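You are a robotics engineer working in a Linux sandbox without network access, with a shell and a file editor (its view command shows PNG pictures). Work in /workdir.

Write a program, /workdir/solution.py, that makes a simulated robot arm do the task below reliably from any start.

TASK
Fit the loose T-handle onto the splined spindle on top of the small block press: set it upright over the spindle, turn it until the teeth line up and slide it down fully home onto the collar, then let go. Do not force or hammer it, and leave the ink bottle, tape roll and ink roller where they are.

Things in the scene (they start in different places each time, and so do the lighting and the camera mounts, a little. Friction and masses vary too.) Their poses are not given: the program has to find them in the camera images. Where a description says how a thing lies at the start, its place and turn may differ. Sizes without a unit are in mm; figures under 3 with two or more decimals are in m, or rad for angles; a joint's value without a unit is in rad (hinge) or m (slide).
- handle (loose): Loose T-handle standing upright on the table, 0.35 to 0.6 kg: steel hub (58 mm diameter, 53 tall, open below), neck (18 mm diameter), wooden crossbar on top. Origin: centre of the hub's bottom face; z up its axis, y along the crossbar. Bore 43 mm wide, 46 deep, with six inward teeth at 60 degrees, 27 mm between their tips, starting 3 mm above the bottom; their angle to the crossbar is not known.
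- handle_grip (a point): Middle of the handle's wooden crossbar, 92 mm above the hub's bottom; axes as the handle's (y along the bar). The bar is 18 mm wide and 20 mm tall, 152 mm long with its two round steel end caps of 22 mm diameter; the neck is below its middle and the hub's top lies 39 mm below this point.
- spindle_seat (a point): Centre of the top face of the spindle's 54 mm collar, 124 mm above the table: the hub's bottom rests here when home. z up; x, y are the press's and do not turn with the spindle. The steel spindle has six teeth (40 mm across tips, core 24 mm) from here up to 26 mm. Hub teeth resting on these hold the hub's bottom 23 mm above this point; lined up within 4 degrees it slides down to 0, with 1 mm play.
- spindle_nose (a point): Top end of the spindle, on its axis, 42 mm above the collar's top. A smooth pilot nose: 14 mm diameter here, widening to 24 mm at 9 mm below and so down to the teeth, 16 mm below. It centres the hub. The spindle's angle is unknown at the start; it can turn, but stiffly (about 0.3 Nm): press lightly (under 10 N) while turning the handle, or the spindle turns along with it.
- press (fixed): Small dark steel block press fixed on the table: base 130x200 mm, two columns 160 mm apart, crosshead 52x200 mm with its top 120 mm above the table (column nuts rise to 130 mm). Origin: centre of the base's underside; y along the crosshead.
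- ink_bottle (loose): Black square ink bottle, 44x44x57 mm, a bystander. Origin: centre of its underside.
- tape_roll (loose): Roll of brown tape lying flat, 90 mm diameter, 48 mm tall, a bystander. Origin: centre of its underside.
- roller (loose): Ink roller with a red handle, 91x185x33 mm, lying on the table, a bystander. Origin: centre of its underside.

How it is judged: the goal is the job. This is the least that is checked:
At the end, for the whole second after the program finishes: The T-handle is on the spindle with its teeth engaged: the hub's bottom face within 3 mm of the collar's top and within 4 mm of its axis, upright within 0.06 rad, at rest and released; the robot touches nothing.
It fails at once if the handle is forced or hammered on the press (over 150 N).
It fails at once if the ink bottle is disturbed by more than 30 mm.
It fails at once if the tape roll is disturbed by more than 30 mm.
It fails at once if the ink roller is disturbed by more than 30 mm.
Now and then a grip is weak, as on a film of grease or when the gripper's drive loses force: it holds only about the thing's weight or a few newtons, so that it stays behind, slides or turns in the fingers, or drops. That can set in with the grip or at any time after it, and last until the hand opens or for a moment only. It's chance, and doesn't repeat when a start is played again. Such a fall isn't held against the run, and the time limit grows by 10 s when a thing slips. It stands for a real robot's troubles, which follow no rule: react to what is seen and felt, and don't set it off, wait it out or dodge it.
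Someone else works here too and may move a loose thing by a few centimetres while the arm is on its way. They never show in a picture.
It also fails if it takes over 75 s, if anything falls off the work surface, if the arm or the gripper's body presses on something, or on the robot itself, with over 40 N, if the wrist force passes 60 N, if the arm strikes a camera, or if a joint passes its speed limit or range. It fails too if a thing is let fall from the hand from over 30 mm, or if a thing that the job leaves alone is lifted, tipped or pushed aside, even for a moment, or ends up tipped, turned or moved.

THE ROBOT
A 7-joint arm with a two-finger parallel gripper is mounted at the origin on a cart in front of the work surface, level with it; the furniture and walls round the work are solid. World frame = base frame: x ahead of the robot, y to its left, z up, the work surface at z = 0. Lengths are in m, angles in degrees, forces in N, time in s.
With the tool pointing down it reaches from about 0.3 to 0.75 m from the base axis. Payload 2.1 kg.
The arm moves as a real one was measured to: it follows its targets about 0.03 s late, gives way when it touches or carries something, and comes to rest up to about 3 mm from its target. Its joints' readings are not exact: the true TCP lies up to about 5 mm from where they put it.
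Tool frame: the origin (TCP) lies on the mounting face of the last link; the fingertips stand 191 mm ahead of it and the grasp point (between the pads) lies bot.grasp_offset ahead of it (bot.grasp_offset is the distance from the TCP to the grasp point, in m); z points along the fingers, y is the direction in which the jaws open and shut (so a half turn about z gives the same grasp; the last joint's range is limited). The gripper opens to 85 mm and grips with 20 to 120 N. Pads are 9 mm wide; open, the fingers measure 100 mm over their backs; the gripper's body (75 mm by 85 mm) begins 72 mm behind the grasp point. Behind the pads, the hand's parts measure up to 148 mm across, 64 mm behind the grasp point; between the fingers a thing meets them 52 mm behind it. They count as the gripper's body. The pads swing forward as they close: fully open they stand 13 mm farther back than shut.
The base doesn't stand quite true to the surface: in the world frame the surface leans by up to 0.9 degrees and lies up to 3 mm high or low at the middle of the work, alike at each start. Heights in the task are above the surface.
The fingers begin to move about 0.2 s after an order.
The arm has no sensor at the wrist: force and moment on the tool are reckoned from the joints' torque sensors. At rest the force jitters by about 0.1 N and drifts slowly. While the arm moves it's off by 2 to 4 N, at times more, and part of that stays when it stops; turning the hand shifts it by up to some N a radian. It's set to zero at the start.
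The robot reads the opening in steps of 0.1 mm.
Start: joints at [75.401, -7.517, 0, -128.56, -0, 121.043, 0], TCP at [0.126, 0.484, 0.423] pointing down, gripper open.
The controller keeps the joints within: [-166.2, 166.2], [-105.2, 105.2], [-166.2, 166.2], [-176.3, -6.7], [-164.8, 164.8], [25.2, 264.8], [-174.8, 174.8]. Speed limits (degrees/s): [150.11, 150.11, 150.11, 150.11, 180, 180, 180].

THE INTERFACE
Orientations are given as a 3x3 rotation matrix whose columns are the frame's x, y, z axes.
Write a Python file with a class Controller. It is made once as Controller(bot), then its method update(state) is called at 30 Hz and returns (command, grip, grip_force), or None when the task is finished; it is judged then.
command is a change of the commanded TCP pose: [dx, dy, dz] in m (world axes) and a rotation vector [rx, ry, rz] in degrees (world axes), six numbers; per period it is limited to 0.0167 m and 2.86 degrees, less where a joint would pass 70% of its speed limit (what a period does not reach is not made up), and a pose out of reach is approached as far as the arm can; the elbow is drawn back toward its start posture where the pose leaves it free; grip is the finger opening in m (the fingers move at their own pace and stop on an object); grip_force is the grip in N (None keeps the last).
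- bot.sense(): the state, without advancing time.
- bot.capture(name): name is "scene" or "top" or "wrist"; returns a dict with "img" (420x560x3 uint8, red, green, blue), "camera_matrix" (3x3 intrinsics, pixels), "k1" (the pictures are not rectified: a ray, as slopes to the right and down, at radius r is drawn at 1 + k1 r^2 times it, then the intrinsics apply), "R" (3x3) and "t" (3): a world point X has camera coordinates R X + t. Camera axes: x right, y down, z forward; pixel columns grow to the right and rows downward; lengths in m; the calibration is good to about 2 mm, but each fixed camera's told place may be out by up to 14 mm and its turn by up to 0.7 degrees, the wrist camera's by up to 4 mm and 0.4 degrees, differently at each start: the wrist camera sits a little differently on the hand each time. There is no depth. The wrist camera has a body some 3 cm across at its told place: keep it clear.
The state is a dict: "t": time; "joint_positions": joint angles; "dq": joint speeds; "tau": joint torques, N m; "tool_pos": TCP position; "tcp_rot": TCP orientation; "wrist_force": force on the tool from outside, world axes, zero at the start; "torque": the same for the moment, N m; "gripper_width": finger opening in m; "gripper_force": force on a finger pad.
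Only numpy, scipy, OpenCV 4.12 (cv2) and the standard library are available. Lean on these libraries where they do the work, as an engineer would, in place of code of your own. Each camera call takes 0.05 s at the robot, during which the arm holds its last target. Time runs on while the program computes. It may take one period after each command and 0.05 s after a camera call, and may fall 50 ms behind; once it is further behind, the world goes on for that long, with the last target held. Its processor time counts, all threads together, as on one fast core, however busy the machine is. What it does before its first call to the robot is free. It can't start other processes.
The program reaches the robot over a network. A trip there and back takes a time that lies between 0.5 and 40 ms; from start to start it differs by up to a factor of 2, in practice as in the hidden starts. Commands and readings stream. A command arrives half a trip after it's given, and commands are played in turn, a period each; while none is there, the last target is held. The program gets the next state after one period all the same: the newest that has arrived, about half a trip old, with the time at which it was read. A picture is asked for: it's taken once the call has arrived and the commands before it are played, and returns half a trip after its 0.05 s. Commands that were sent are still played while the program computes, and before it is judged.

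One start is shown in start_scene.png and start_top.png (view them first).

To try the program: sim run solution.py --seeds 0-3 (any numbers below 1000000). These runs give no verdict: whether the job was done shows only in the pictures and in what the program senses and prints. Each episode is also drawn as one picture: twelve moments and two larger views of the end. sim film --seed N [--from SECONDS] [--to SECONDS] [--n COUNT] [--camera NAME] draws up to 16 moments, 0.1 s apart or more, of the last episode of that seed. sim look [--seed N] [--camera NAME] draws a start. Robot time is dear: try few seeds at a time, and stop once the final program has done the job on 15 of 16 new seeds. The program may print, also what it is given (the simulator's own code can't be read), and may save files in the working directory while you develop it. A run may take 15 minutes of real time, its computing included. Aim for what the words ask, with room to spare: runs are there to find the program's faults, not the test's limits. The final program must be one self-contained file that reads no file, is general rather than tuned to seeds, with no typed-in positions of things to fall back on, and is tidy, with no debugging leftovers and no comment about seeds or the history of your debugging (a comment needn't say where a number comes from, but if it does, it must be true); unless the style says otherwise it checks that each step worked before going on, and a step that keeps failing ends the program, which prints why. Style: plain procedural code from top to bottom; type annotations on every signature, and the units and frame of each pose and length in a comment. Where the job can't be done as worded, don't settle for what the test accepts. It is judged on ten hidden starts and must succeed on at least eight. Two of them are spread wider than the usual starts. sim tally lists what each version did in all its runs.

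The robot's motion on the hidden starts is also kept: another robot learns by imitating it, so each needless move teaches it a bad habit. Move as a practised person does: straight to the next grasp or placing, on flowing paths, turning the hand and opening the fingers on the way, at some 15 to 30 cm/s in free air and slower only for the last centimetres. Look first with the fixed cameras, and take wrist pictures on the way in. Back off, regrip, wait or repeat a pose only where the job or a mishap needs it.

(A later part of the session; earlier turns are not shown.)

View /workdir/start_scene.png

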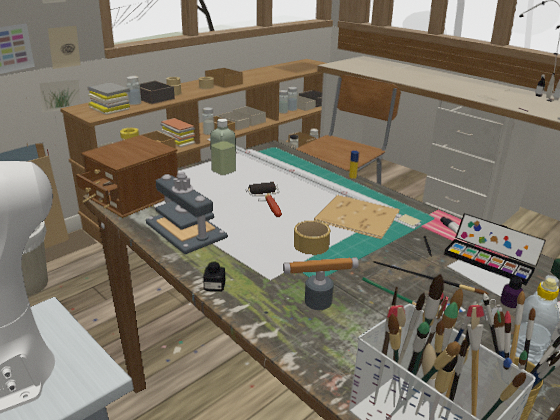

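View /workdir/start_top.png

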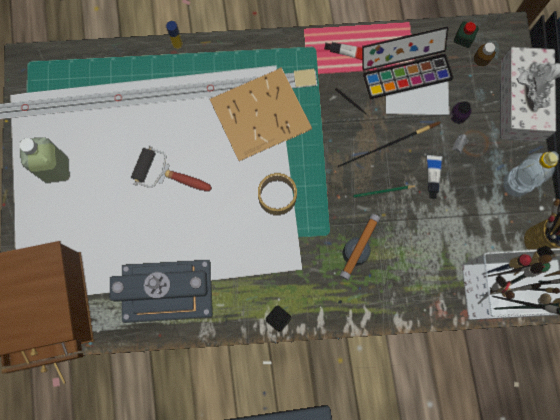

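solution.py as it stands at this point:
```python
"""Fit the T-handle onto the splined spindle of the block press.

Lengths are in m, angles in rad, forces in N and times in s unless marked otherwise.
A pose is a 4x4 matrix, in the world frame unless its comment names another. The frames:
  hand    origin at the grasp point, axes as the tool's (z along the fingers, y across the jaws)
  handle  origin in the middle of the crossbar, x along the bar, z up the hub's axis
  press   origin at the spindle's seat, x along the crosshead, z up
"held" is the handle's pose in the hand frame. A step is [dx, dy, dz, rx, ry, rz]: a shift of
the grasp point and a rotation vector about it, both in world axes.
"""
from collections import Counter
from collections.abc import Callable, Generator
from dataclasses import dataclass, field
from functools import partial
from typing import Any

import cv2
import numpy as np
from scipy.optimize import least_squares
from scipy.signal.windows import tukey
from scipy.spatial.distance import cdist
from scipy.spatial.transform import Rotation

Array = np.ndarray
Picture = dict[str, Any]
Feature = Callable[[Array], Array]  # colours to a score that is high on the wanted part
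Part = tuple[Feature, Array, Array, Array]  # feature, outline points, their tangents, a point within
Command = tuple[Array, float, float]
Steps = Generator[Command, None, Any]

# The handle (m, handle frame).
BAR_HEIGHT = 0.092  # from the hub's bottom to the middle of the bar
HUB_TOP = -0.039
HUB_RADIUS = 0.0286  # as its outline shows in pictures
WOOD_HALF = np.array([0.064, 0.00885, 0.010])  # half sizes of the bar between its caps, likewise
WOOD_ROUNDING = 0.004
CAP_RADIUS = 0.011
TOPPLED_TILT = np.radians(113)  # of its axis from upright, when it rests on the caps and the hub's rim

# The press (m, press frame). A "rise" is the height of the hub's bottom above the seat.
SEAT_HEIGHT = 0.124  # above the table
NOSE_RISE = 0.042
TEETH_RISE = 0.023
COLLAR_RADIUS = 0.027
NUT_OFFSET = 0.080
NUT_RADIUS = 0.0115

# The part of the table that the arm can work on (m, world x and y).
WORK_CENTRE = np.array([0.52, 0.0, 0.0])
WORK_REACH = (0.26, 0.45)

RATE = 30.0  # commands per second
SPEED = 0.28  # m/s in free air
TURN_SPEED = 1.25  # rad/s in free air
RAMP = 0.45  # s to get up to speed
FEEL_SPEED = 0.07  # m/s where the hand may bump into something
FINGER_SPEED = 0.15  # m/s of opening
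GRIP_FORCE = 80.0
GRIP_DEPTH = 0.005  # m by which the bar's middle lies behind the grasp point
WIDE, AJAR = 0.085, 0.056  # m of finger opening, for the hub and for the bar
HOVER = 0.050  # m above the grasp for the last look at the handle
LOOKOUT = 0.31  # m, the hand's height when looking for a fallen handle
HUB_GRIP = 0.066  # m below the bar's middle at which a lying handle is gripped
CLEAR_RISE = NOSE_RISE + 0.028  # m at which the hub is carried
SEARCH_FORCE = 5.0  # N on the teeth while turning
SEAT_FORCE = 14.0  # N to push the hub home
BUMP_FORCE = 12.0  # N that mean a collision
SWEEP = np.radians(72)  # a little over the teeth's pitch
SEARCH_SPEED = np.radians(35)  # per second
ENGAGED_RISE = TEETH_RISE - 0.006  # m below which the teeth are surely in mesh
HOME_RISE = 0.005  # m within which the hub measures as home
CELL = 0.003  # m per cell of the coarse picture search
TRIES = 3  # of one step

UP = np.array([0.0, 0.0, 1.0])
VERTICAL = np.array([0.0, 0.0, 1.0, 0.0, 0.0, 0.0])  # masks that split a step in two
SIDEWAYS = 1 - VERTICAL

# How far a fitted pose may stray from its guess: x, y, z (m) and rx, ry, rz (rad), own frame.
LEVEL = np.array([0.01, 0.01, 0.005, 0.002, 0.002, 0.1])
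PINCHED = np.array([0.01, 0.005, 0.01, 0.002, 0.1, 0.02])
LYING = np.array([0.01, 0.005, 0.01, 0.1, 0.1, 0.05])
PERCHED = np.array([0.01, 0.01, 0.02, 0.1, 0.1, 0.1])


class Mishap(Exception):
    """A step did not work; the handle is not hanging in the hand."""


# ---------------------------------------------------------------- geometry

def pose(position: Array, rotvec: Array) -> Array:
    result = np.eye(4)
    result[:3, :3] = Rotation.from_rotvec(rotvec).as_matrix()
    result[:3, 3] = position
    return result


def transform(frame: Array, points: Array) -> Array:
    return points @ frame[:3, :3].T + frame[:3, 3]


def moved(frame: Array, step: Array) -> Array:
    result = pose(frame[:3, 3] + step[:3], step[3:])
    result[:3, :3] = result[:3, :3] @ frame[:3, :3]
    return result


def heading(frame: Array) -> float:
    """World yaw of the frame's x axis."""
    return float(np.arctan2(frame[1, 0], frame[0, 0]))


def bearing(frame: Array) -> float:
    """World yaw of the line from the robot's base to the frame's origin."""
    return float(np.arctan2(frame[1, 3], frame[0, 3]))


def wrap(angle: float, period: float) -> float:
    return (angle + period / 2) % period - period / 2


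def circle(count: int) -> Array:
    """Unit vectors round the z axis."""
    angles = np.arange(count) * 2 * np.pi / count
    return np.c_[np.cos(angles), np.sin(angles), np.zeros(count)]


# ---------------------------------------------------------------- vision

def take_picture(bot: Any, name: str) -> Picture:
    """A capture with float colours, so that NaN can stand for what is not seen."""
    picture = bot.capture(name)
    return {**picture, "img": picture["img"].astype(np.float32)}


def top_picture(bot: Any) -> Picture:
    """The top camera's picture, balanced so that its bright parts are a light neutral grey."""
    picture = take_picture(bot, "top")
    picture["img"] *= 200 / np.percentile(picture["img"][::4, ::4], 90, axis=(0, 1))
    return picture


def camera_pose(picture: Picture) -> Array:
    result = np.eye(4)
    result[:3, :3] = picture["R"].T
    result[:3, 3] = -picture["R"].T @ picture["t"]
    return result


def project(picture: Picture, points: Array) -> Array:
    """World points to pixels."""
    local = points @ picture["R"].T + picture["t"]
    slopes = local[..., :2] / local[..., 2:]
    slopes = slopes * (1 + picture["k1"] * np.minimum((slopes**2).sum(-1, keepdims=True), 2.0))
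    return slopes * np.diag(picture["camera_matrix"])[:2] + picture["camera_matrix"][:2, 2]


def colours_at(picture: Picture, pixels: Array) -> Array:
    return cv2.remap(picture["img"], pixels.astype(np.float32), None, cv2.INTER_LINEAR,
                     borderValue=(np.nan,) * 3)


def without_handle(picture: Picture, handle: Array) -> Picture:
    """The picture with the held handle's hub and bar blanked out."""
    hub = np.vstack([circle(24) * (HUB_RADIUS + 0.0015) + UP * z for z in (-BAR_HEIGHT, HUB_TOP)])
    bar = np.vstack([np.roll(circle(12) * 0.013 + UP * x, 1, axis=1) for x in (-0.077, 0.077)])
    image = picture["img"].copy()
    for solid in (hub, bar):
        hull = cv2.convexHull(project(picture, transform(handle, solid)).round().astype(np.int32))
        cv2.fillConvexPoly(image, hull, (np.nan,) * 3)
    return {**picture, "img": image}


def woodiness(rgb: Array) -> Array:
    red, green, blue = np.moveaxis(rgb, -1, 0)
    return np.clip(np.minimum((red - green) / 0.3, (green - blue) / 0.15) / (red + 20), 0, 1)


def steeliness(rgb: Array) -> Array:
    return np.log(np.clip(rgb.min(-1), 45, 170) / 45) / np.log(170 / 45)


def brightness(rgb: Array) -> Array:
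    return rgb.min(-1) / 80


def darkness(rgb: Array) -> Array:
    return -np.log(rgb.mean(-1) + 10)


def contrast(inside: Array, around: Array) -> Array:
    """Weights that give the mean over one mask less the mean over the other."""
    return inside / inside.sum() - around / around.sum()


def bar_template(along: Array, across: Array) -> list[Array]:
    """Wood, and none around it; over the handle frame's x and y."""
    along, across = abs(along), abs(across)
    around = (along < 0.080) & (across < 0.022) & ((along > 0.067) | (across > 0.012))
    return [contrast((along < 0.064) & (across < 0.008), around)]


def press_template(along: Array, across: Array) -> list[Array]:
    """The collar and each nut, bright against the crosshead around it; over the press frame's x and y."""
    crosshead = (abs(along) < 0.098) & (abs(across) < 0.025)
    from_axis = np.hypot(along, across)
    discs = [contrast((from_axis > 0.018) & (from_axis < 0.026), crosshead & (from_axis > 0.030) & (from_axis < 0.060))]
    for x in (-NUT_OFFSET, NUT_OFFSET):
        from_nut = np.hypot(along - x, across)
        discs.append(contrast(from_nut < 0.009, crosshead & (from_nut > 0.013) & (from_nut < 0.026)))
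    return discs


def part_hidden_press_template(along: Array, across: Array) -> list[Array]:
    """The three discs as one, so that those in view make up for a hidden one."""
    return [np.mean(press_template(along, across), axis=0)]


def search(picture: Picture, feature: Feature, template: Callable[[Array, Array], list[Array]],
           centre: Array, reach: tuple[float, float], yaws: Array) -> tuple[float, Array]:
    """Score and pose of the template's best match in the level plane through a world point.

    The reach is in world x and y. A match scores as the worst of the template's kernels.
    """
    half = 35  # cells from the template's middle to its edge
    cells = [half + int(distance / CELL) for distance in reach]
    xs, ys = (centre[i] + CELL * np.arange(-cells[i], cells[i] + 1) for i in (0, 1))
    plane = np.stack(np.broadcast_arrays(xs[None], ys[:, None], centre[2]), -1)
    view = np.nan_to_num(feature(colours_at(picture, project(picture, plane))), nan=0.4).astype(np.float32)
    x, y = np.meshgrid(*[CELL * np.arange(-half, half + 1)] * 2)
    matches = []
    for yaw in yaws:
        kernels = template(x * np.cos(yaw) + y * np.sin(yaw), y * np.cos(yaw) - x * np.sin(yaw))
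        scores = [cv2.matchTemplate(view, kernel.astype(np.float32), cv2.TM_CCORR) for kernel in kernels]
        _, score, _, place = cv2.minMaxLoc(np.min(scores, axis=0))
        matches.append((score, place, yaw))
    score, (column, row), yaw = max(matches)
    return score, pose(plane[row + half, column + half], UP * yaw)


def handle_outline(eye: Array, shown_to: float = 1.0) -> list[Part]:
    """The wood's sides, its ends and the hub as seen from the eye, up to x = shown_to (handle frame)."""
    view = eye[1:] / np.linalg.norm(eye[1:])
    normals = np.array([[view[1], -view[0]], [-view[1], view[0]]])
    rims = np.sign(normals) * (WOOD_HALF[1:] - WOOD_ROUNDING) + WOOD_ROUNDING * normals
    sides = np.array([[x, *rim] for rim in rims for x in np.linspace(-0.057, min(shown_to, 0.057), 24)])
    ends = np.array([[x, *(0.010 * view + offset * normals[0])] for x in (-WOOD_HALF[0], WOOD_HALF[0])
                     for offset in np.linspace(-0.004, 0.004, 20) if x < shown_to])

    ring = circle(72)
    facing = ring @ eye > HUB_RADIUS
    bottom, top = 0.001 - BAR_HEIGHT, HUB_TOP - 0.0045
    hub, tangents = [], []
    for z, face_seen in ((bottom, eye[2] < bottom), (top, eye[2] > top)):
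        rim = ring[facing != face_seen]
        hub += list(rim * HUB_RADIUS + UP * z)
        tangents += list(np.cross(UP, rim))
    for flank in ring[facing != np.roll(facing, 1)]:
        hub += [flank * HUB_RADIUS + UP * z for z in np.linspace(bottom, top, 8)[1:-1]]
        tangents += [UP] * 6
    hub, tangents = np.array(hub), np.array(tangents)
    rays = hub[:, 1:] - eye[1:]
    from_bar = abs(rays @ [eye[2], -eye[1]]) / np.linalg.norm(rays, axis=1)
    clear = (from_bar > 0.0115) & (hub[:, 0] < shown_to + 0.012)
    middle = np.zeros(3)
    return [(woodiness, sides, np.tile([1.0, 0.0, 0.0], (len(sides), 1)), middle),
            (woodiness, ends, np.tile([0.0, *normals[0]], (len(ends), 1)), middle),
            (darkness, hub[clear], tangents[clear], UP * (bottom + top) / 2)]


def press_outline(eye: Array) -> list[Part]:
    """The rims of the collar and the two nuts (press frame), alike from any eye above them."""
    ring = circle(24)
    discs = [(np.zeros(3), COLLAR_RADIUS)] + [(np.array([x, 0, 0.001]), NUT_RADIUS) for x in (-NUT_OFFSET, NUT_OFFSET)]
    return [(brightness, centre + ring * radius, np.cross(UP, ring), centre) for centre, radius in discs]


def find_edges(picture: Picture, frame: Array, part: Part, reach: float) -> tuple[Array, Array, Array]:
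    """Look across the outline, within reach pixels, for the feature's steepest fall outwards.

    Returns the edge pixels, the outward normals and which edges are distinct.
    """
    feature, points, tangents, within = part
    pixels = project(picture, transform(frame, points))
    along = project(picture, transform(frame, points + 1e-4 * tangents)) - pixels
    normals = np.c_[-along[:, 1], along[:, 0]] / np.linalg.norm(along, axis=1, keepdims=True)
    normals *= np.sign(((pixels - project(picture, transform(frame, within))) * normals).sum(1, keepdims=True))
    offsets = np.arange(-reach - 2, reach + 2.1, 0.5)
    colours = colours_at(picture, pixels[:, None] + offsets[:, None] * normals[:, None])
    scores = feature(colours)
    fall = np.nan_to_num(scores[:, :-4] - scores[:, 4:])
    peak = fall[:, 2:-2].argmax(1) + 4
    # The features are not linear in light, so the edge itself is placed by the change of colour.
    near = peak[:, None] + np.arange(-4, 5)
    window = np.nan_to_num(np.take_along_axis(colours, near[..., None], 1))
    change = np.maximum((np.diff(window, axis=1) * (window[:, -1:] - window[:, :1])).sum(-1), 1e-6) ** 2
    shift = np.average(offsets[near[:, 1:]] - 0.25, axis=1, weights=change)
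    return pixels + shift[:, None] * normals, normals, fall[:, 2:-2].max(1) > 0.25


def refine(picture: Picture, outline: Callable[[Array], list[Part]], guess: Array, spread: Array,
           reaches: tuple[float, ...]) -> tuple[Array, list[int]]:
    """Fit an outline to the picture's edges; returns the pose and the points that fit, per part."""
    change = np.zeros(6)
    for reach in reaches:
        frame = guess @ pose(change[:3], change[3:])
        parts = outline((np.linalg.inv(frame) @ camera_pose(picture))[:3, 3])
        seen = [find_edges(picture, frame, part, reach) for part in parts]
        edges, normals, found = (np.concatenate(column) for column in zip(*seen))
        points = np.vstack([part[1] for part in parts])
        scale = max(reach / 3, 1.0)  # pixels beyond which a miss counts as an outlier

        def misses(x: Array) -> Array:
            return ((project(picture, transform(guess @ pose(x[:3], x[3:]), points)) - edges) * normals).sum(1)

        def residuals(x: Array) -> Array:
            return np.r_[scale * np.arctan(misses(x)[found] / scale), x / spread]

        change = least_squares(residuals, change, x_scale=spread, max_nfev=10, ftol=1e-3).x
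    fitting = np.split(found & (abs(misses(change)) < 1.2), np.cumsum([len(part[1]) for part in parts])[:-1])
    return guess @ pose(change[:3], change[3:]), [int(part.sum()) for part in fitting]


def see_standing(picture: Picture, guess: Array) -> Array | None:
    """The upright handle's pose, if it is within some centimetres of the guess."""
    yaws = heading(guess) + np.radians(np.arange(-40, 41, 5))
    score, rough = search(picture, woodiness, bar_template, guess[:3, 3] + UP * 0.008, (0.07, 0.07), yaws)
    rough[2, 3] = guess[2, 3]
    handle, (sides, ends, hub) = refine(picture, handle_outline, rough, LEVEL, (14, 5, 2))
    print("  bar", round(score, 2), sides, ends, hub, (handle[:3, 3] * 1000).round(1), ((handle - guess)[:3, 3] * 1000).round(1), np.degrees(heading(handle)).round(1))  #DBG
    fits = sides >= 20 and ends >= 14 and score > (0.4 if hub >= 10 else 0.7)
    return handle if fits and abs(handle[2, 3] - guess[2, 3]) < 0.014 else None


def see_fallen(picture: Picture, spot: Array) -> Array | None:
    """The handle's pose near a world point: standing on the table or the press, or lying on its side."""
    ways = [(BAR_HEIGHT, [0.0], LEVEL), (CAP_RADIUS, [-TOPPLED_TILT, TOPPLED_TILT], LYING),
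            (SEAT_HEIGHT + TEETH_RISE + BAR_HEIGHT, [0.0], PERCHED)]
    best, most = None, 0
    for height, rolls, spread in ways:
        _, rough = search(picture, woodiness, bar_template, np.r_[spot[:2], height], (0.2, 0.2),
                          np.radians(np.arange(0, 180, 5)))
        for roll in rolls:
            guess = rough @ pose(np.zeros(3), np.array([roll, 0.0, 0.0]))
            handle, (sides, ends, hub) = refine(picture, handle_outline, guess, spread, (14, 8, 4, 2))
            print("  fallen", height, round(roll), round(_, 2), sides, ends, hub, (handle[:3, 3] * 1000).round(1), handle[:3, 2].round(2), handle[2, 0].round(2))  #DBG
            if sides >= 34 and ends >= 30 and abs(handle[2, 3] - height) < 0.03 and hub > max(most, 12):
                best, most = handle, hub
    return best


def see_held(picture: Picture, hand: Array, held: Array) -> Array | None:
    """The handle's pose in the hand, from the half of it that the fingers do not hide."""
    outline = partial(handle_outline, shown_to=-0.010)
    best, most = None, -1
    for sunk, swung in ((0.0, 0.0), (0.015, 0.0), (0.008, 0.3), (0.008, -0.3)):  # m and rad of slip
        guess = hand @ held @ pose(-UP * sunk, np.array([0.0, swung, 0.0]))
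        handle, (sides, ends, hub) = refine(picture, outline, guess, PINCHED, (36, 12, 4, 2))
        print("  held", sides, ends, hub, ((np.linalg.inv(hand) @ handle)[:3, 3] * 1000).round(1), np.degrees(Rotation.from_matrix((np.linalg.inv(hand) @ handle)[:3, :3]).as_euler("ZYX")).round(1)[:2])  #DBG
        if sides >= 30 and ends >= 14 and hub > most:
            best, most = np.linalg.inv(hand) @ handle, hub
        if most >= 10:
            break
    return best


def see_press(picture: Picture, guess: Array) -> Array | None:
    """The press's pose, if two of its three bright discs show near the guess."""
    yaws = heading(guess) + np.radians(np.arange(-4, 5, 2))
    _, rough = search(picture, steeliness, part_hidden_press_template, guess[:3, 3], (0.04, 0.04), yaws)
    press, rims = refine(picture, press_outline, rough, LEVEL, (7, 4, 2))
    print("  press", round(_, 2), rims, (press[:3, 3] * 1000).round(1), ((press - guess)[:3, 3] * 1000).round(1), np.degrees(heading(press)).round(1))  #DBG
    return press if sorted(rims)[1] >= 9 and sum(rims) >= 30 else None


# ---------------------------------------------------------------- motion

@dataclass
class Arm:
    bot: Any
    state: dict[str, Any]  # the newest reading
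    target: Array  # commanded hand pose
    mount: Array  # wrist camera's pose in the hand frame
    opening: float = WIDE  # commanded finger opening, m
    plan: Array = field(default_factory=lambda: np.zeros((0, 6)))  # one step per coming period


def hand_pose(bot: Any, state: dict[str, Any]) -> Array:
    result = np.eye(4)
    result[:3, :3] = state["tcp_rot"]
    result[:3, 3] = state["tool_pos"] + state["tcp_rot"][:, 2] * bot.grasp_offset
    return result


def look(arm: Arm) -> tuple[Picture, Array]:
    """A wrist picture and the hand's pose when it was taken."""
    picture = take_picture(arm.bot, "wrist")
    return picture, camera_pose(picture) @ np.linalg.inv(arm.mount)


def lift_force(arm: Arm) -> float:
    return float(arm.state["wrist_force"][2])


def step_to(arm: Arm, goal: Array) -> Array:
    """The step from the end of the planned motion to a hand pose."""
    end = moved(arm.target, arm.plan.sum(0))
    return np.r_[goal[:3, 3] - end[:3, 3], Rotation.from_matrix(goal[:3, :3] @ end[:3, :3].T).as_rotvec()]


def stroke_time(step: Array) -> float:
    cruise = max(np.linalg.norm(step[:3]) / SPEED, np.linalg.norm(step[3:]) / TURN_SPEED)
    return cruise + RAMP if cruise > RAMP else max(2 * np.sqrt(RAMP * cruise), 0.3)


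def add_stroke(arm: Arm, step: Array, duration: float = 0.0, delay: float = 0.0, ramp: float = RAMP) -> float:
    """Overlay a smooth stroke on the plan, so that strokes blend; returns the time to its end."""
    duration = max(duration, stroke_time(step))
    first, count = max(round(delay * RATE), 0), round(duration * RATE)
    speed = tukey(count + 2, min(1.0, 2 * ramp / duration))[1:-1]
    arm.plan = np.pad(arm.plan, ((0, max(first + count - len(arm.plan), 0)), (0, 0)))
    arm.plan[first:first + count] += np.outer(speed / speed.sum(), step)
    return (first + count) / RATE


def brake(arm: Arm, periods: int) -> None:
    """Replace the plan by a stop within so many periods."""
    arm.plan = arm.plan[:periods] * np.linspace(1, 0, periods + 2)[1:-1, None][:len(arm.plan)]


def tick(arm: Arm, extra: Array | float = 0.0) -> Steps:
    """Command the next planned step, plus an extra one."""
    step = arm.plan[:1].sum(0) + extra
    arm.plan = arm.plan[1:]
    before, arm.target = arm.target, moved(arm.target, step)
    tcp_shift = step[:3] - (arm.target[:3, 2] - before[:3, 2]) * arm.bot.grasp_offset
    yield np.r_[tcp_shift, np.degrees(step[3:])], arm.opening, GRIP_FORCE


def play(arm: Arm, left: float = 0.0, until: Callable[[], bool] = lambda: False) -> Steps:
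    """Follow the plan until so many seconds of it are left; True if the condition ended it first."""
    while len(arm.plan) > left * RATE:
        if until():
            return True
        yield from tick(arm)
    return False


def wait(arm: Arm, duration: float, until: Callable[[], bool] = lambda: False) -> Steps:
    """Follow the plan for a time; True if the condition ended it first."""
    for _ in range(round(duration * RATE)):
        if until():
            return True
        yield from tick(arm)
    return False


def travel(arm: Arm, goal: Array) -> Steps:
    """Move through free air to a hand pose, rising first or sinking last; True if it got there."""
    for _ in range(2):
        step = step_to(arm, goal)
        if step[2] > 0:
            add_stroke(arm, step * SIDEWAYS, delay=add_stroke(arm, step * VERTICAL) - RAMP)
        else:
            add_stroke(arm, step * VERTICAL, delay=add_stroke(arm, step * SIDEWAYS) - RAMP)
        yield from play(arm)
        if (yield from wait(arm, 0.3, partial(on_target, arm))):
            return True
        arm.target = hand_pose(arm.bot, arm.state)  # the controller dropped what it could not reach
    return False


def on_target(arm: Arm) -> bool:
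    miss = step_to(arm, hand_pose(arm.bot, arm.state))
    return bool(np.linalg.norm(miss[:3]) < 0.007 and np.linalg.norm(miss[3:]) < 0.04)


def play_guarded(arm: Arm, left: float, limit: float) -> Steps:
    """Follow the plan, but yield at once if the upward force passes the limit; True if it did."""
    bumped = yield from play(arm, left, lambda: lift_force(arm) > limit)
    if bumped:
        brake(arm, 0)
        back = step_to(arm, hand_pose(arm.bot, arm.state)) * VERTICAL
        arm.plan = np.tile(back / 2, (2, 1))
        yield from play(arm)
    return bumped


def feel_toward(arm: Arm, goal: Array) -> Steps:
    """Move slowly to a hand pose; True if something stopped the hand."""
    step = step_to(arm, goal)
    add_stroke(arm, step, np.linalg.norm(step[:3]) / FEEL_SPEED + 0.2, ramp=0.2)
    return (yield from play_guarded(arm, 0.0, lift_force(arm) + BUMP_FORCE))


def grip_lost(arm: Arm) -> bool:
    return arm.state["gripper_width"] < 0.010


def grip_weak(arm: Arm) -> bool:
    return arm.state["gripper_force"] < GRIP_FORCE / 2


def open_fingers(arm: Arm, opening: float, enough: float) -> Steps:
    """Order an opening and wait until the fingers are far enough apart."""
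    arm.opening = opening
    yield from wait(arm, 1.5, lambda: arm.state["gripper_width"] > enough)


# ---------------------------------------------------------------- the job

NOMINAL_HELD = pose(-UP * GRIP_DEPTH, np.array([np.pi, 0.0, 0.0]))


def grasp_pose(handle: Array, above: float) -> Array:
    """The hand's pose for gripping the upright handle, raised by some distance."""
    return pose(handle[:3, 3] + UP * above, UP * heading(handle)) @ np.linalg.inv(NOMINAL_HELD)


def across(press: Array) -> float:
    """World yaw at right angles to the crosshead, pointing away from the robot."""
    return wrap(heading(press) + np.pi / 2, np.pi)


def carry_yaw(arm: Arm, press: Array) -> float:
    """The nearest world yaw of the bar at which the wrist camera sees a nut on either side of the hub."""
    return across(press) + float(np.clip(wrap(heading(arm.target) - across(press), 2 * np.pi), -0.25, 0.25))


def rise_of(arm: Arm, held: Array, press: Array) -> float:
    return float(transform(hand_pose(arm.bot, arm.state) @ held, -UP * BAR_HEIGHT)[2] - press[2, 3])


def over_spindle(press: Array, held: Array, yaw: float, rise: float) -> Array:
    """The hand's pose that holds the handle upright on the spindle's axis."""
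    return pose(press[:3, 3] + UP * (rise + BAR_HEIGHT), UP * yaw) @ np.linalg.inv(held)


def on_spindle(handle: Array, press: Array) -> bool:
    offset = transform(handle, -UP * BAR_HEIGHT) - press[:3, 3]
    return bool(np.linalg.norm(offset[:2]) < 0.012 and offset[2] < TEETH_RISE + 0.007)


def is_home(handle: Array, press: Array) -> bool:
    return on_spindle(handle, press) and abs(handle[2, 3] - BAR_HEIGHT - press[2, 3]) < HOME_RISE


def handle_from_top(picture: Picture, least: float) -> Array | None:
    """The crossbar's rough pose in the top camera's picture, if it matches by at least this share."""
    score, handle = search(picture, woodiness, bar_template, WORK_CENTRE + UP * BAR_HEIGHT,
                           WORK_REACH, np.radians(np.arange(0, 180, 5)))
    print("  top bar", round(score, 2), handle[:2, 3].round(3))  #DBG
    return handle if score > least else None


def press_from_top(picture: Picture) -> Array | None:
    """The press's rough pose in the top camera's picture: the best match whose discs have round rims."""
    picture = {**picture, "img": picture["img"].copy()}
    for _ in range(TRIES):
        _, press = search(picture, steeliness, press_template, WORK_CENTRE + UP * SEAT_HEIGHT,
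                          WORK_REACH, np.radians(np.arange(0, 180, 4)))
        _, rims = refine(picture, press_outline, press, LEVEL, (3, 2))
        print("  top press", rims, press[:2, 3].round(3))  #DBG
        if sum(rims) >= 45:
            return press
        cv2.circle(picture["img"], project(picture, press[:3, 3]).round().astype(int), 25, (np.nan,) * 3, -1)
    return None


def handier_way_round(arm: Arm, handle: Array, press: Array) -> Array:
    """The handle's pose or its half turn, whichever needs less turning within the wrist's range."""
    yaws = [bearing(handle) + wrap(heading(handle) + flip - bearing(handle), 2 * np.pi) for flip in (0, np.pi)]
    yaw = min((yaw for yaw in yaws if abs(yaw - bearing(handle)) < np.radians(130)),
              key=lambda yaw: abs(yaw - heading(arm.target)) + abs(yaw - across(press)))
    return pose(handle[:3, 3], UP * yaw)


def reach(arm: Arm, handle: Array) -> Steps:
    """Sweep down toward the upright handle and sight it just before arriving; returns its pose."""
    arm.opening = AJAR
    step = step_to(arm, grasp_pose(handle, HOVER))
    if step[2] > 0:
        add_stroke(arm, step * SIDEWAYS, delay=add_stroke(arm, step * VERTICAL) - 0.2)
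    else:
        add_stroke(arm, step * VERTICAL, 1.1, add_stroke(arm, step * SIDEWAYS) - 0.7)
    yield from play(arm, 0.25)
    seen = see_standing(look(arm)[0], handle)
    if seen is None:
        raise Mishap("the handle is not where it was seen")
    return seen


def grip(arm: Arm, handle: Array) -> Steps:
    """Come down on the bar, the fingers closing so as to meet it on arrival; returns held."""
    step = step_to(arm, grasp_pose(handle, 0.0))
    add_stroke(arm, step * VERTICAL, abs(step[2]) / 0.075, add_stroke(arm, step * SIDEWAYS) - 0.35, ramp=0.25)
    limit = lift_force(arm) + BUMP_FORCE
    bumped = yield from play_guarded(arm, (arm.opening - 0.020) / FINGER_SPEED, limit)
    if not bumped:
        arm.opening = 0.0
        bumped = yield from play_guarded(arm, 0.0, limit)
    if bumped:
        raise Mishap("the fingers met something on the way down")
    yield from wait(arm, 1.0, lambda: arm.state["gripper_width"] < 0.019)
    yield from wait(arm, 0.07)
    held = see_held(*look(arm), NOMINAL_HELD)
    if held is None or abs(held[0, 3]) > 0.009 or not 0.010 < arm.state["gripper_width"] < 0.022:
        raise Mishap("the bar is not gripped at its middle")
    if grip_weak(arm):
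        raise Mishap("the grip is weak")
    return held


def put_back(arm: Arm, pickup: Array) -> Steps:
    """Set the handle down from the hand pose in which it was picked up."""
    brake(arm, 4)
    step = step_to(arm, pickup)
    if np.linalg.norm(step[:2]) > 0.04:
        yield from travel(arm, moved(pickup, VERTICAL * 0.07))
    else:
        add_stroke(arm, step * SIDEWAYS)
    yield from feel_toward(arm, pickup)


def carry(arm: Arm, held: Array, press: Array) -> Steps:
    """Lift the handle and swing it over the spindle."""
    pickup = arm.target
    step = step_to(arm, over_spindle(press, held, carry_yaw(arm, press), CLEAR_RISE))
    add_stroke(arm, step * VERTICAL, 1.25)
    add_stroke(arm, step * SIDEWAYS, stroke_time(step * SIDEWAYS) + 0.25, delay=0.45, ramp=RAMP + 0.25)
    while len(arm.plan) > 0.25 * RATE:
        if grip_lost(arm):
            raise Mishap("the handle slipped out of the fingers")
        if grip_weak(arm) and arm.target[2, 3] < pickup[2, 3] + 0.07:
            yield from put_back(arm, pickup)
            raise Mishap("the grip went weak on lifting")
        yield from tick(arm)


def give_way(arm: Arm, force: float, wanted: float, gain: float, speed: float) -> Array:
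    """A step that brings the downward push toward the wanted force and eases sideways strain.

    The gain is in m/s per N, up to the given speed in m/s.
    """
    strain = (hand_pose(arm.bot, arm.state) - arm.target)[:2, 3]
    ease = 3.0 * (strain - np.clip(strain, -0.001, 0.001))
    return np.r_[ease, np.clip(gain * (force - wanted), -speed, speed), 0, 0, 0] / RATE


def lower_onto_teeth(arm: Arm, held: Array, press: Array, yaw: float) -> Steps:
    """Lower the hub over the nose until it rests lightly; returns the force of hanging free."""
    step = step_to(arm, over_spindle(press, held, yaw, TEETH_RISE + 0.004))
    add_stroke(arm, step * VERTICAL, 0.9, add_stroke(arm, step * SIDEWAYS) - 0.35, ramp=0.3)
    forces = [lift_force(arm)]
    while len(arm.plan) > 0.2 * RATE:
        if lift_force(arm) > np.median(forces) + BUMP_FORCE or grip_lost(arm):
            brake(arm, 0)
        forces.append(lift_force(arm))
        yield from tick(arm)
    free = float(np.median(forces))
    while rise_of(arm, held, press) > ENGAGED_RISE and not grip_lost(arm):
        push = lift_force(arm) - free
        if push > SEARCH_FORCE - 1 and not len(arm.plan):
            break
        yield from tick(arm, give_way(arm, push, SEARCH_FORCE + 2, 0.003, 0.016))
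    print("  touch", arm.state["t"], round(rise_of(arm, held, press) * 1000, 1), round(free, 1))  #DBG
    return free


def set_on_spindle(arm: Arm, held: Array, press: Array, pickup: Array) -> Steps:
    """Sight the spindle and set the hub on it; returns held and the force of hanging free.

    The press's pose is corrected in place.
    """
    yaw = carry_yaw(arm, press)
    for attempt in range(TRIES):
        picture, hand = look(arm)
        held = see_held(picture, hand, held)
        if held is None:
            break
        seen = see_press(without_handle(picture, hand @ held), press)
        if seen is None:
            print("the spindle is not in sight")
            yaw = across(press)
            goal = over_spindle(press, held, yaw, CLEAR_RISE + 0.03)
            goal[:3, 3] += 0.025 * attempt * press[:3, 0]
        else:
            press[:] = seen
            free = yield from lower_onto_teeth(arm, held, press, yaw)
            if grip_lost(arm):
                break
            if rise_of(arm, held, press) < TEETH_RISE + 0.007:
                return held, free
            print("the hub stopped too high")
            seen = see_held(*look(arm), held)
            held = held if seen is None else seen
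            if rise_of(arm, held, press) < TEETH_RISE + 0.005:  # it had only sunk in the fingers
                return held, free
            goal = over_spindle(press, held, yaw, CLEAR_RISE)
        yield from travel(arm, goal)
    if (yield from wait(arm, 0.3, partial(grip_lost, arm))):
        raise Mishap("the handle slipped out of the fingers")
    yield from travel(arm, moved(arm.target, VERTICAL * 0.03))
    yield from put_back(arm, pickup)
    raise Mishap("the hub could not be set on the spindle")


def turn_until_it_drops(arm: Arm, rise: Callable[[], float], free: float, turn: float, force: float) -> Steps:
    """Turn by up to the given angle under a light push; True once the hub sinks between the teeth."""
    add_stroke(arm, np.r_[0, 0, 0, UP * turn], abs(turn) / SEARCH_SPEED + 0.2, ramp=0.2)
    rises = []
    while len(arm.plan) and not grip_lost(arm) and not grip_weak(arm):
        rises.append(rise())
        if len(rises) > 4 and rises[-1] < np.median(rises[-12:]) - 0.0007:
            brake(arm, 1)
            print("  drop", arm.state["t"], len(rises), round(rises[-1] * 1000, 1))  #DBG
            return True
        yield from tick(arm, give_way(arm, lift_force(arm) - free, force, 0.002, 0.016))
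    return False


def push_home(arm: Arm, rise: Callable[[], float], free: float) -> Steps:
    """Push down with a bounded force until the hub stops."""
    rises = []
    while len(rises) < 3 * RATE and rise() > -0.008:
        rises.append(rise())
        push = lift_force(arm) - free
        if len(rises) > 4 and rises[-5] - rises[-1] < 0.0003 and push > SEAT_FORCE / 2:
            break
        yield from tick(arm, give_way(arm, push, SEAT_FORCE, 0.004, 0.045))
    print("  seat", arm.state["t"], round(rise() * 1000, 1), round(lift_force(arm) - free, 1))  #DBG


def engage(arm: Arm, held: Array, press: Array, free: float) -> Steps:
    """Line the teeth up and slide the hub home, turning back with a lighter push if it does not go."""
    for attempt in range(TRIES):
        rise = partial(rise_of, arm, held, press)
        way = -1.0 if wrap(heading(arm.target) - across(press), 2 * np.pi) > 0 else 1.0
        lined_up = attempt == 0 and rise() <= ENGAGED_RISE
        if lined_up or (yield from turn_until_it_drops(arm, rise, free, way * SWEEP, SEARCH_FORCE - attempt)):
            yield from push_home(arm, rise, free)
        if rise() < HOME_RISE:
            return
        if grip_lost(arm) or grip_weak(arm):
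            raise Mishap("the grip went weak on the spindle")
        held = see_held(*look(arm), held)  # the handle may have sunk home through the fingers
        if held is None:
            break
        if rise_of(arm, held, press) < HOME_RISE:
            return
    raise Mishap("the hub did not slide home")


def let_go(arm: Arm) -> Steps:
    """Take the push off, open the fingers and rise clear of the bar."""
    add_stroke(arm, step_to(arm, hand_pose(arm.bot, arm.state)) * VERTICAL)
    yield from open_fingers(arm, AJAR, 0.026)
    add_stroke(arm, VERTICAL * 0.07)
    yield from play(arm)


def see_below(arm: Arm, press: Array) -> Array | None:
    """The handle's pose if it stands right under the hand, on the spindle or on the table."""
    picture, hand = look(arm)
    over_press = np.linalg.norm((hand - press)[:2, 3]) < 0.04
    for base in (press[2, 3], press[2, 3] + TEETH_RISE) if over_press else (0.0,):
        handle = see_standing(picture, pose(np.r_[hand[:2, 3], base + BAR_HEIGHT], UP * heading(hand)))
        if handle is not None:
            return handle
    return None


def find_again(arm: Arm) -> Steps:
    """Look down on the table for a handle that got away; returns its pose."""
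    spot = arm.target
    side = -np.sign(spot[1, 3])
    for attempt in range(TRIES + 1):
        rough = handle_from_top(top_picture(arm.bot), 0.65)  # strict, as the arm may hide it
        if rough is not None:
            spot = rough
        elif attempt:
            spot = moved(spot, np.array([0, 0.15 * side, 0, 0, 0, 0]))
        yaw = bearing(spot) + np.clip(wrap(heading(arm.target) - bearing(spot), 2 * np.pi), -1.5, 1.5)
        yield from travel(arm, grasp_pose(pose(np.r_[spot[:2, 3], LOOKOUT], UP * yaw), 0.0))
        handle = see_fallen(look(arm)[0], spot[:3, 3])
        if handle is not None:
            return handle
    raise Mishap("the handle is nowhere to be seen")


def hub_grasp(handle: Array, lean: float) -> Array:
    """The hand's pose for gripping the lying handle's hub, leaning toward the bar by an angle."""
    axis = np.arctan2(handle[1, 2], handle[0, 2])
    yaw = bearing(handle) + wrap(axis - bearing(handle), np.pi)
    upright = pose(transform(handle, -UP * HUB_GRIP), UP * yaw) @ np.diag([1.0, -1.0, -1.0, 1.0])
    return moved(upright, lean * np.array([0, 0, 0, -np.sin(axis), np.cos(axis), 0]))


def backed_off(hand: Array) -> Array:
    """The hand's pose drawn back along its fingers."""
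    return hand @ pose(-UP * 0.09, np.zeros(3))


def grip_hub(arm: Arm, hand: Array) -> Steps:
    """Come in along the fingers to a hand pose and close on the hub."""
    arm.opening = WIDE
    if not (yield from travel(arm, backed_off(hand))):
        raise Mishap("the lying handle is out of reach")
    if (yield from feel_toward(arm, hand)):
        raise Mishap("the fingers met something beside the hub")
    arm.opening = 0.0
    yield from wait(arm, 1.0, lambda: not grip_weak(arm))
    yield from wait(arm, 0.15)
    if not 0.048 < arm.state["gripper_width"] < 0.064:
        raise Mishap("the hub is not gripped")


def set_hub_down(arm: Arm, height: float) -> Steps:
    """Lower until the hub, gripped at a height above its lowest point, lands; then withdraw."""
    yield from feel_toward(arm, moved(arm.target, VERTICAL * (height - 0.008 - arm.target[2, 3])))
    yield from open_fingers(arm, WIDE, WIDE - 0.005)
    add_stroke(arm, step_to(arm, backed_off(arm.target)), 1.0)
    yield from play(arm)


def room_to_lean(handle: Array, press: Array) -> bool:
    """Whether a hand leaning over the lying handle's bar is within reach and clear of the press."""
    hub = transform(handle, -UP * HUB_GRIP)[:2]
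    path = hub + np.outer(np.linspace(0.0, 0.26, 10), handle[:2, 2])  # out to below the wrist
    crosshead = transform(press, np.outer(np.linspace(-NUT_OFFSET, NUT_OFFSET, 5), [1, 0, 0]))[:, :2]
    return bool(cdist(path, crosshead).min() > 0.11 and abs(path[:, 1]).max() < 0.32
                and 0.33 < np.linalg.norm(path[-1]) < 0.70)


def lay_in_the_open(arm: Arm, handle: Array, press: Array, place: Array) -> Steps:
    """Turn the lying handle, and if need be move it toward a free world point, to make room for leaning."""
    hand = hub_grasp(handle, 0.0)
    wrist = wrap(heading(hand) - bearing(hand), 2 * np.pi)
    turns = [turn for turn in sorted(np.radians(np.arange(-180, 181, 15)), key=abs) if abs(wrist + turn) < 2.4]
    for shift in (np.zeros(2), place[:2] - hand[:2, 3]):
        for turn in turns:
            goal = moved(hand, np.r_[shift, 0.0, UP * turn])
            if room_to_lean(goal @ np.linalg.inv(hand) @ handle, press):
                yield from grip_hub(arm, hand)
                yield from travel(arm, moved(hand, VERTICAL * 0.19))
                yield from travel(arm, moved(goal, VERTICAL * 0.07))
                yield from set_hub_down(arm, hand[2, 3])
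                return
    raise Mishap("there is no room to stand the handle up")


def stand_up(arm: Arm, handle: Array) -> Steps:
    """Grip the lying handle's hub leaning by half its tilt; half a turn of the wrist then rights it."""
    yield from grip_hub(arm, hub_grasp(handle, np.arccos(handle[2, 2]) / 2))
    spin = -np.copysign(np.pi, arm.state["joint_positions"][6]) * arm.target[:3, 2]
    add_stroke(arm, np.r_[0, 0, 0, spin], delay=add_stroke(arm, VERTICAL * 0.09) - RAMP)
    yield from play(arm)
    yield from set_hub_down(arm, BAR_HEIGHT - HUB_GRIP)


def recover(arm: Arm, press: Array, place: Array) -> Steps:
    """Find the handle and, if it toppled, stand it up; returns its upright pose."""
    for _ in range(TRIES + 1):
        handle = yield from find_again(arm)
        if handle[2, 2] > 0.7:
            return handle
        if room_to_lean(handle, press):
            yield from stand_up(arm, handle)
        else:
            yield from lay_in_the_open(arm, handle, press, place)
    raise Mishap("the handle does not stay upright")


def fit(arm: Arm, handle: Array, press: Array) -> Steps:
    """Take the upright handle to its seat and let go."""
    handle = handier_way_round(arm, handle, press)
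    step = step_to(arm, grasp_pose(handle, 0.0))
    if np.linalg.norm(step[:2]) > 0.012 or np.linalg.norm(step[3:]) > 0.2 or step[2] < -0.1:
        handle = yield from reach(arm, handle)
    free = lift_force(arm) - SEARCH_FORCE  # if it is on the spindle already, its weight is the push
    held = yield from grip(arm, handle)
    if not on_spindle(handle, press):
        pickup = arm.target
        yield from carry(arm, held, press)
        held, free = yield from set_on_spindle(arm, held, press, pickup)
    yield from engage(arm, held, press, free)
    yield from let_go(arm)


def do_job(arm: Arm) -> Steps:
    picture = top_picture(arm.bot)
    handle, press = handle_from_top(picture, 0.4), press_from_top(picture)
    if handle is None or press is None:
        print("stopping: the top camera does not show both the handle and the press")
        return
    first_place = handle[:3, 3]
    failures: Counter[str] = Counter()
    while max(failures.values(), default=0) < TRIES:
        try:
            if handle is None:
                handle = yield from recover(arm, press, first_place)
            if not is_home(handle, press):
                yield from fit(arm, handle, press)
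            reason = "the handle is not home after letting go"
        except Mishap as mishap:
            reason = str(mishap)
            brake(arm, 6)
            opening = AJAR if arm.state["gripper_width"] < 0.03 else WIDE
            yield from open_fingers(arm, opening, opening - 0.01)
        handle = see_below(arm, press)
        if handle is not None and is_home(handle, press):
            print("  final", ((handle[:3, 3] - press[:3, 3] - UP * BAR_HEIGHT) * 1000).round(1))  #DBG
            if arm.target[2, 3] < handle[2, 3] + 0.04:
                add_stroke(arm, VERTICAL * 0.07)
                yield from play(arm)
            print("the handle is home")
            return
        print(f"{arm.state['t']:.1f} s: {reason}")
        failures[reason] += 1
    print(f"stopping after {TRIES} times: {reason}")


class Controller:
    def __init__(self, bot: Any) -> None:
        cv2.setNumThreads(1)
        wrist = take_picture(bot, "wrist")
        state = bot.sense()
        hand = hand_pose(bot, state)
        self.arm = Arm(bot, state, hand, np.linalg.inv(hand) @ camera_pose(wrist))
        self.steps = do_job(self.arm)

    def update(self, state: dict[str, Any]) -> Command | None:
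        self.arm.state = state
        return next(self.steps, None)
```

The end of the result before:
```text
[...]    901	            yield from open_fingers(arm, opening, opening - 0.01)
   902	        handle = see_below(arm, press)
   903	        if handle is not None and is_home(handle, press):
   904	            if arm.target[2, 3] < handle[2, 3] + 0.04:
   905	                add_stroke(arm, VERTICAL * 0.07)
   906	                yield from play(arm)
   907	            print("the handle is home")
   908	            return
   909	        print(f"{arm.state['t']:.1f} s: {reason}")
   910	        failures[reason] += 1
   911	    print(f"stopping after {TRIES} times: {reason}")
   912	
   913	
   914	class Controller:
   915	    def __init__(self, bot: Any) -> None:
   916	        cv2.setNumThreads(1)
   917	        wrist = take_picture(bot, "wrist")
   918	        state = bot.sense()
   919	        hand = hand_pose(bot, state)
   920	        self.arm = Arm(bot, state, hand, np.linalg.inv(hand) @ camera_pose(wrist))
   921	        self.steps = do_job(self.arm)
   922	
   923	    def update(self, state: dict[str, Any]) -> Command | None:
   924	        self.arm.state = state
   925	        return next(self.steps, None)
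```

```bash
cd /workdir; python3 - <<'E'
s=open('solution.py').read()
def rep(a,b):
    global s
    assert a in s,a
    s=s.replace(a,b)
def between(a,b,new):
    global s
    i=s.index(a);j=s.index(b,i);s=s[:i]+new+s[j:]
rep('''
Lengths are in m, angles in rad, forces in N and times in s unless marked otherwise.
A pose is a 4x4 matrix, in the world frame unless its comment names another. The frames:''','''
The top camera gives rough places and the wrist camera exact ones on the way in. The hub is set
on the spindle's teeth, turned under a light push until it sinks between them, and pushed home.
Each step is a generator that yields one command per period.

Lengths are in m, angles in rad, forces in N and times in s unless marked otherwise.
A pose is a 4x4 matrix, in the world frame unless its comment names another. The frames:''')
between("def bar_template","def search",'''def bar_template(x: Array, y: Array) -> list[Array]:
    """Wood, and none around it (x, y in m, handle frame)."""
    x, y = abs(x), abs(y)
    around = (x < 0.080) & (y < 0.022) & ((x > 0.067) | (y > 0.012))
    return [contrast((x < 0.064) & (y < 0.008), around)]


def press_template(x: Array, y: Array) -> list[Array]:
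    """The collar and each nut, bright against the crosshead around it (x, y in m, press frame)."""
    crosshead = (abs(x) < 0.098) & (abs(y) < 0.025)
    radius = np.hypot(x, y)
    discs = [contrast((radius > 0.018) & (radius < 0.026), crosshead & (radius > 0.030) & (radius < 0.060))]
    for nut in (-NUT_OFFSET, NUT_OFFSET):
        radius = np.hypot(x - nut, y)
        discs.append(contrast(radius < 0.009, crosshead & (radius > 0.013) & (radius < 0.026)))
    return discs


def part_hidden_press_template(x: Array, y: Array) -> list[Array]:
    """The three discs as one kernel, so that those in view make up for a hidden one."""
    return [np.mean(press_template(x, y), axis=0)]


''')
rep("def reach(arm","def approach(arm");rep("yield from reach(","yield from approach(")
rep('''        if len(rises) > 4 and rises[-1] < np.median(rises[-12:]) - 0.0007:''','''        if len(rises) > 4 and rises[-1] < max(np.median(rises[-12:]) - SINK, rises[0] - 3 * SINK):''')
rep('''        if len(rises) > 4 and rises[-5] - rises[-1] < 0.0003 and push > SEAT_FORCE / 2:''','''        stopped = len(rises) > 4 and rises[-5] - rises[-1] < 0.0003  # m in four periods
        if stopped and push > SEAT_FORCE * (0.5 if rises[-1] < HOME_RISE else 0.9):''')
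rep("rise() > -0.008:","rise() > -2 * HOME_RISE:")
rep('''    for attempt in range(TRIES):
        rise = partial(rise_of, arm, held, press)
        way = -1.0 if wrap(heading(arm.target) - across(press), 2 * np.pi) > 0 else 1.0
''','''    turn = -np.copysign(SWEEP, wrap(heading(arm.target) - across(press), 2 * np.pi))
    for attempt in range(TRIES):
        rise = partial(rise_of, arm, held, press)
''')
rep("free, way * SWEEP, SEARCH","free, turn, SEARCH")
rep('''            return
    raise Mishap("the hub did not slide home")''','''            return
        turn = -turn
    raise Mishap("the hub did not slide home")''')
rep("ENGAGED_RISE = ","SINK = 0.0007  # m of sudden sinking that show the teeth lining up\nENGAGED_RISE = ")
# comments on units and frames
rep("GRIP_FORCE = 80.0\n","GRIP_FORCE = 80.0  # N\n")
rep("# a little over the teeth's pitch","# rad, a little over the teeth's pitch")
rep("np.radians(35)  # per second","np.radians(35)  # rad/s")
rep("# of its axis from upright, when it rests on the caps and the hub's rim","# rad from upright, resting on the caps and the hub's rim")
rep("HUB_TOP = -0.039","HUB_TOP = -0.039  # z")
rep("NUT_OFFSET = 0.080","NUT_OFFSET = 0.080  # x, either way")
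rep("NOSE_RISE = 0.042\nTEETH_RISE = 0.023","NOSE_RISE = 0.042  # level with the spindle's tip\nTEETH_RISE = 0.023  # teeth resting on teeth")
rep("WORK_REACH = (0.26, 0.45)","WORK_REACH = (0.26, 0.45)  # to either side")
rep('''NOMINAL_HELD = pose(-UP * GRIP_DEPTH, np.array([np.pi, 0.0, 0.0]))''','''NOMINAL_HELD = pose(-UP * GRIP_DEPTH, np.array([np.pi, 0.0, 0.0]))  # the handle in the hand frame''')
def doc(sig,text):
    global s
    i=s.index("def "+sig+"(");j=s.index(":\n",i)+2;s=s[:j]+'    """'+text+'"""\n'+s[j:]
doc("pose","The pose at a position (m), turned by a rotation vector (rad).")
doc("transform","Points (m) from a frame's own coordinates into those its pose is given in.")
doc("moved","A world pose after a step.")
doc("wrap","The angle shifted by whole periods to lie nearest to zero.")
doc("camera_pose","The camera's world pose.")
doc("woodiness","1 on the orange bar, 0 on grey, green and pure red.")
doc("steeliness","1 on bright steel, 0 on dark steel.")
doc("hand_pose","The hand's measured world pose.")
doc("lift_force","Upward force on the hand (N, world z), offset by the load and the sensors' drift.")
doc("stroke_time","Seconds that a step takes at the free-air speeds.")
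doc("on_target","Whether the hand is within 7 mm and 0.04 rad of where it is sent.")
doc("grip_lost","Whether the fingers have closed to well under the bar's width.")
doc("rise_of","Height of the held hub's bottom above the seat (m, world z).")
doc("on_spindle","Whether the hub's bottom is round the spindle's axis and down on its teeth or lower.")
doc("do_job","Fit the handle and check it; after a mishap, find the handle again and go on from there.")
rep("    discs = [(np.zeros(3), COLLAR_RADIUS)] + [(np.array([x, 0, 0.001]), NUT_RADIUS) for x in (-NUT_OFFSET, NUT_OFFSET)]","    nuts = [(np.array([x, 0, 0.001]), NUT_RADIUS) for x in (-NUT_OFFSET, NUT_OFFSET)]\n    discs = [(np.zeros(3), COLLAR_RADIUS), *nuts]")
rep("HUB_TOP - 0.0045","HUB_TOP - 0.0045  # z of the rims that make its outline")
rep("    clear = (from_bar > 0.0115) & (hub[:, 0] < shown_to + 0.012)","    clear = (from_bar > 0.0115) & (hub[:, 0] < shown_to + 0.012)  # not behind the bar or the fingers")
rep("    ease = 3.0 * (strain - np.clip(strain, -0.001, 0.001))","    ease = 3.0 * (strain - np.clip(strain, -0.001, 0.001))  # m/s, world x and y")
rep("(0.07, 0.07), yaws)","(SPAN, SPAN), yaws)")
rep("TRIES = 3","SPAN = 0.07  # m by which the handle may be off its expected place\nTRIES = 3")
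rep("    first_place = handle[:3, 3]","    first_place = handle[:3, 3]  # m, world; known to be free of other things")
rep("        elif attempt:\n            spot = moved(spot, np.array([0, 0.15 * side, 0, 0, 0, 0]))","        elif attempt:\n            spot = moved(spot, np.array([0, 0.15 * side, 0, 0, 0, 0]))  # m along the table, world y")
rep("            goal[:3, 3] += 0.025 * attempt * press[:3, 0]","            goal[:3, 3] += 0.025 * attempt * press[:3, 0]  # m along the crosshead")
rep("    if np.linalg.norm(step[:2]) > 0.012 or np.linalg.norm(step[3:]) > 0.2 or step[2] < -0.1:","    at_hand = np.linalg.norm(step[:2]) < 0.012 and step[2] > -0.1 and np.linalg.norm(step[3:]) < 0.2  # m, m, rad\n    if not at_hand:")
rep("        if grip_weak(arm) and arm.target[2, 3] < pickup[2, 3] + 0.07:","        # Within 7 cm of the table that is the nearest support; higher up, the spindle is.\n        if grip_weak(arm) and arm.target[2, 3] < pickup[2, 3] + 0.07:")
rep("Within 7 cm of the table that is the nearest support; higher up, the spindle is.","A weak grip is renewed on the table if that is within 7 cm, otherwise on the spindle.")
rep('''    add_stroke(arm, VERTICAL * 0.07)
    yield from play(arm)''','''    add_stroke(arm, VERTICAL * RETREAT)
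    yield from play(arm)''')
rep('''            if arm.target[2, 3] < handle[2, 3] + 0.04:
                add_stroke(arm, VERTICAL * 0.07)''','''            if arm.target[2, 3] < handle[2, 3] + RETREAT / 2:
                add_stroke(arm, VERTICAL * RETREAT)''')
rep("LOOKOUT = ","RETREAT = 0.070  # m that the hand rises after letting go\nLOOKOUT = ")
open('dev/src.py','w').write(s)
E
cat > dev/go.sh <<'E'
cd /workdir; grep -v '#DBG' dev/src.py > solution.py; cat dev/src.py dev/tail.py $2 > dev/logged.py; sim run dev/logged.py --seeds $1
E
cat > dev/inj.py <<'E'

def _hook(s,st,r):
    g=s.c.steps;names=[]
    while g is not None: names.append(g.gi_code.co_name); g=g.gi_yieldfrom
    if not hasattr(s,'n'): s.n=0
    if _WHERE in names or s.n: s.n+=1
    if _AT<=s.n<_AT+6: return r[0],.026,r[2]
    return r
Controller.hook=_hook
E
F='grep -v -e drawn -e run$ -e fallen'
(cat dev/inj.py; echo "_WHERE='turn_until_it_drops';_AT=1") > dev/h.py; sh dev/go.sh 7 dev/h.py | $F
(cat dev/inj.py; echo "_WHERE='lower_onto_teeth';_AT=5") > dev/h.py; sh dev/go.sh 12 dev/h.py | $F
cat > dev/h.py <<'E'

_sp=see_press;_n=[0]
def see_press(p,g):
    _n[0]+=1;r=_sp(p,g)
    if _n[0]==1: return None
    if _n[0]==2: r[0,3]+=.012
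    return r
E
sh dev/go.sh 10 dev/h.py | $F
(cat dev/drop.py; echo "_D=[.21]") > dev/h.py; sh dev/go.sh 5 dev/h.py | $F
```

```text
seed 7: ran (11.97 s, 0.11 s of it while the program computed)
  peaks (forces smoothed over 0.04 s; joint_speed as a share of its limit): {'wrist_N': 9.39, 'joint_speed': 0.24}
  printed:
    log 65144
      top bar 0.94 [0.541 0.288]
      top press [24, 24, 24] [ 0.538 -0.174]
      bar 0.96 48 40 55 [541.5 293.5  94.8] [0.5 5.5 2.8] -7.7
      held 48 20 31 [-0.4  0.5 -4.8] [0.2 0.7]
      held 48 20 24 [-0.4  0.4 -4.5] [0.1 0.7]
      press 0.42 [4, 24, 24] [ 539.1 -169.2  129.8] [1.1 4.8 5.8] 79.9
      touch 7.1583 22.0 -2.6
      bar 0.86 44 20 25 [ 537.2 -168.9  244.5] [-2.2 -0.5 22.6] -12.3
      bar 0.75 44 20 25 [ 537.2 -168.9  244.9] [-2.3 -0.5  0.1] -12.3
    7.8 s: the grip went weak on the spindle
      held 47 20 24 [ 0.4  0.5 -4.5] [0.2 0.8]
      drop 8.9917 14 21.8
      seat 9.625 -0.2 9.6
      bar 0.97 42 40 29 [ 538.1 -168.8  221.8] [ 0.9 -0.8 -0. ] 0.3
      final [-1.   0.4 -0. ]
    the handle is home
seed 12: ran (10.6 s, 0.25 s of it while the program computed)
  peaks (forces smoothed over 0.04 s; joint_speed as a share of its limit): {'wrist_N': 12.47, 'joint_speed': 0.25}
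  printed:
    log 44777
      top bar 0.95 [0.571 0.294]
      top press [24, 24, 24] [ 0.466 -0.156]
      bar 0.95 47 40 57 [565.4 287.7  95.8] [-5.6 -6.3  3.8] 33.0
      held 47 20 30 [-1.1 -0.2 -5. ] [0.3 0.1]
      held 47 20 24 [-1.1 -0.2 -5.4] [0.3 0.1]
      press 0.48 [10, 24, 21] [ 468.7 -162.8  130.8] [ 2.7 -6.8  6.8] 77.8
      touch 6.9917 40.2 -4.4
    the hub stopped too high
      held 48 20 23 [-1.8 -0.3 11.9] [3.1 0.2]
      bar 0.71 22 19 6 [ 495.4 -177.8  248.1] [ 25.6 -14.8  25.3] -38.8
      bar 0.64 22 19 7 [ 495.  -177.7  249.2] [ 25.2 -14.8   3.4] -38.7
    8.4 s: the grip went weak on the spindle
      top bar 0.52 [0.748 0.093]
      bar 0.94 48 40 14 [ 467.3 -161.3  223.4] [-1.9  1.4  0.6] -34.7
      final [-1.4  1.5  0.6]
    the handle is home
seed 10: ran (12.64 s, 0.12 s of it while the program computed)
  peaks (forces smoothed over 0.04 s; joint_speed as a share of its limit): {'wrist_N': 15.45, 'joint_speed': 0.3}
  printed:
    log 52617
      top bar 0.86 [0.538 0.189]
      top press [24, 24, 24] [ 0.481 -0.156]
      bar 0.88 48 40 50 [537.2 191.   91.5] [-0.8  2.  -0.5] 108.2
      held 48 20 30 [-0.7  1.7 -6. ] [0.2 0. ]
      held 48 20 22 [-0.8  1.9 -6.3] [ 0.2 -0. ]
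      press 0.35 [8, 24, 24] [ 487.1 -160.5  126.4] [ 6.1 -4.5  2.4] 82.1
    the spindle is not in sight
      held 48 20 26 [-0.8  1.9 -6.2] [0.3 0.1]
      press 0.31 [6, 24, 24] [ 486.5 -161.7  126.6] [ 5.5 -5.7  2.6] 82.2
      touch 7.8 38.2 -2.5
    the hub stopped too high
      held 48 20 27 [-0.8  1.9 -6.4] [ 0.3 -1.6]
      held 47 20 27 [-0.8  1.9 -6.2] [ 0.3 -0.2]
      press 0.32 [7, 24, 24] [ 486.2 -161.7  126.5] [-12.3  -0.   -0.1] 82.2
      touch 9.7333 16.6 -2.6
      seat 10.3 0.5 11.8
      bar 0.89 48 40 20 [ 486.  -160.7  218.5] [-1.2 -1.3  0. ] -10.2
      final [-0.3  1.   0. ]
    the handle is home
seed 5: ran (41.02 s, 0.35 s of it while the program computed)
  peaks (forces smoothed over 0.04 s; joint_speed as a share of its limit): {'wrist_N': 7.64, 'joint_speed': 0.41}
  printed:
    log 70033
      top bar 0.95 [ 0.553 -0.201]
      top press [24, 24, 24] [0.481 0.084]
    drop at 0.21
      bar 0.99 48 40 25 [ 551.6 -195.6   94.6] [-1.4  5.4  2.6] 15.4
      held 47 20 22 [-0.7 -1.7 -4.9] [0.4 0.2]
      bar 0.25 13 0 1 [533.    4.1 215.8] [ 46.4 -60.8  -0.2] 65.2
      bar 0.21 12 0 8 [514.1  -7.4 235.2] [ 27.6 -72.3  -3.8] 65.1
    7.2 s: the handle slipped out of the fingers
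      top bar 0.91 [ 0.619 -0.084]
      top bar 0.5 [0.724 0.147]
      top bar 0.9 [ 0.577 -0.06 ]
      bar 0.97 48 40 56 [575.6 -53.1  94.2] [0.1 3.7 0.1] 7.8
      held 46 20 30 [-0.7 -1.6 -4.4] [0.4 0.4]
      held 47 20 29 [-0.6 -1.7 -4.2] [0.3 0.2]
      press 0.49 [2, 24, 24] [477.1  89.9 124.8] [-3.9  5.9  0.8] 83.6
      touch 37.0583 22.3 -3.1
      drop 37.9917 29 20.7
      seat 38.625 -0.9 9.1
      bar 0.97 47 40 33 [477.   91.2 216.7] [-0.8  2.6 -0.1] -20.9
      final [-0.1  1.3 -0.1]
    the handle is home
```

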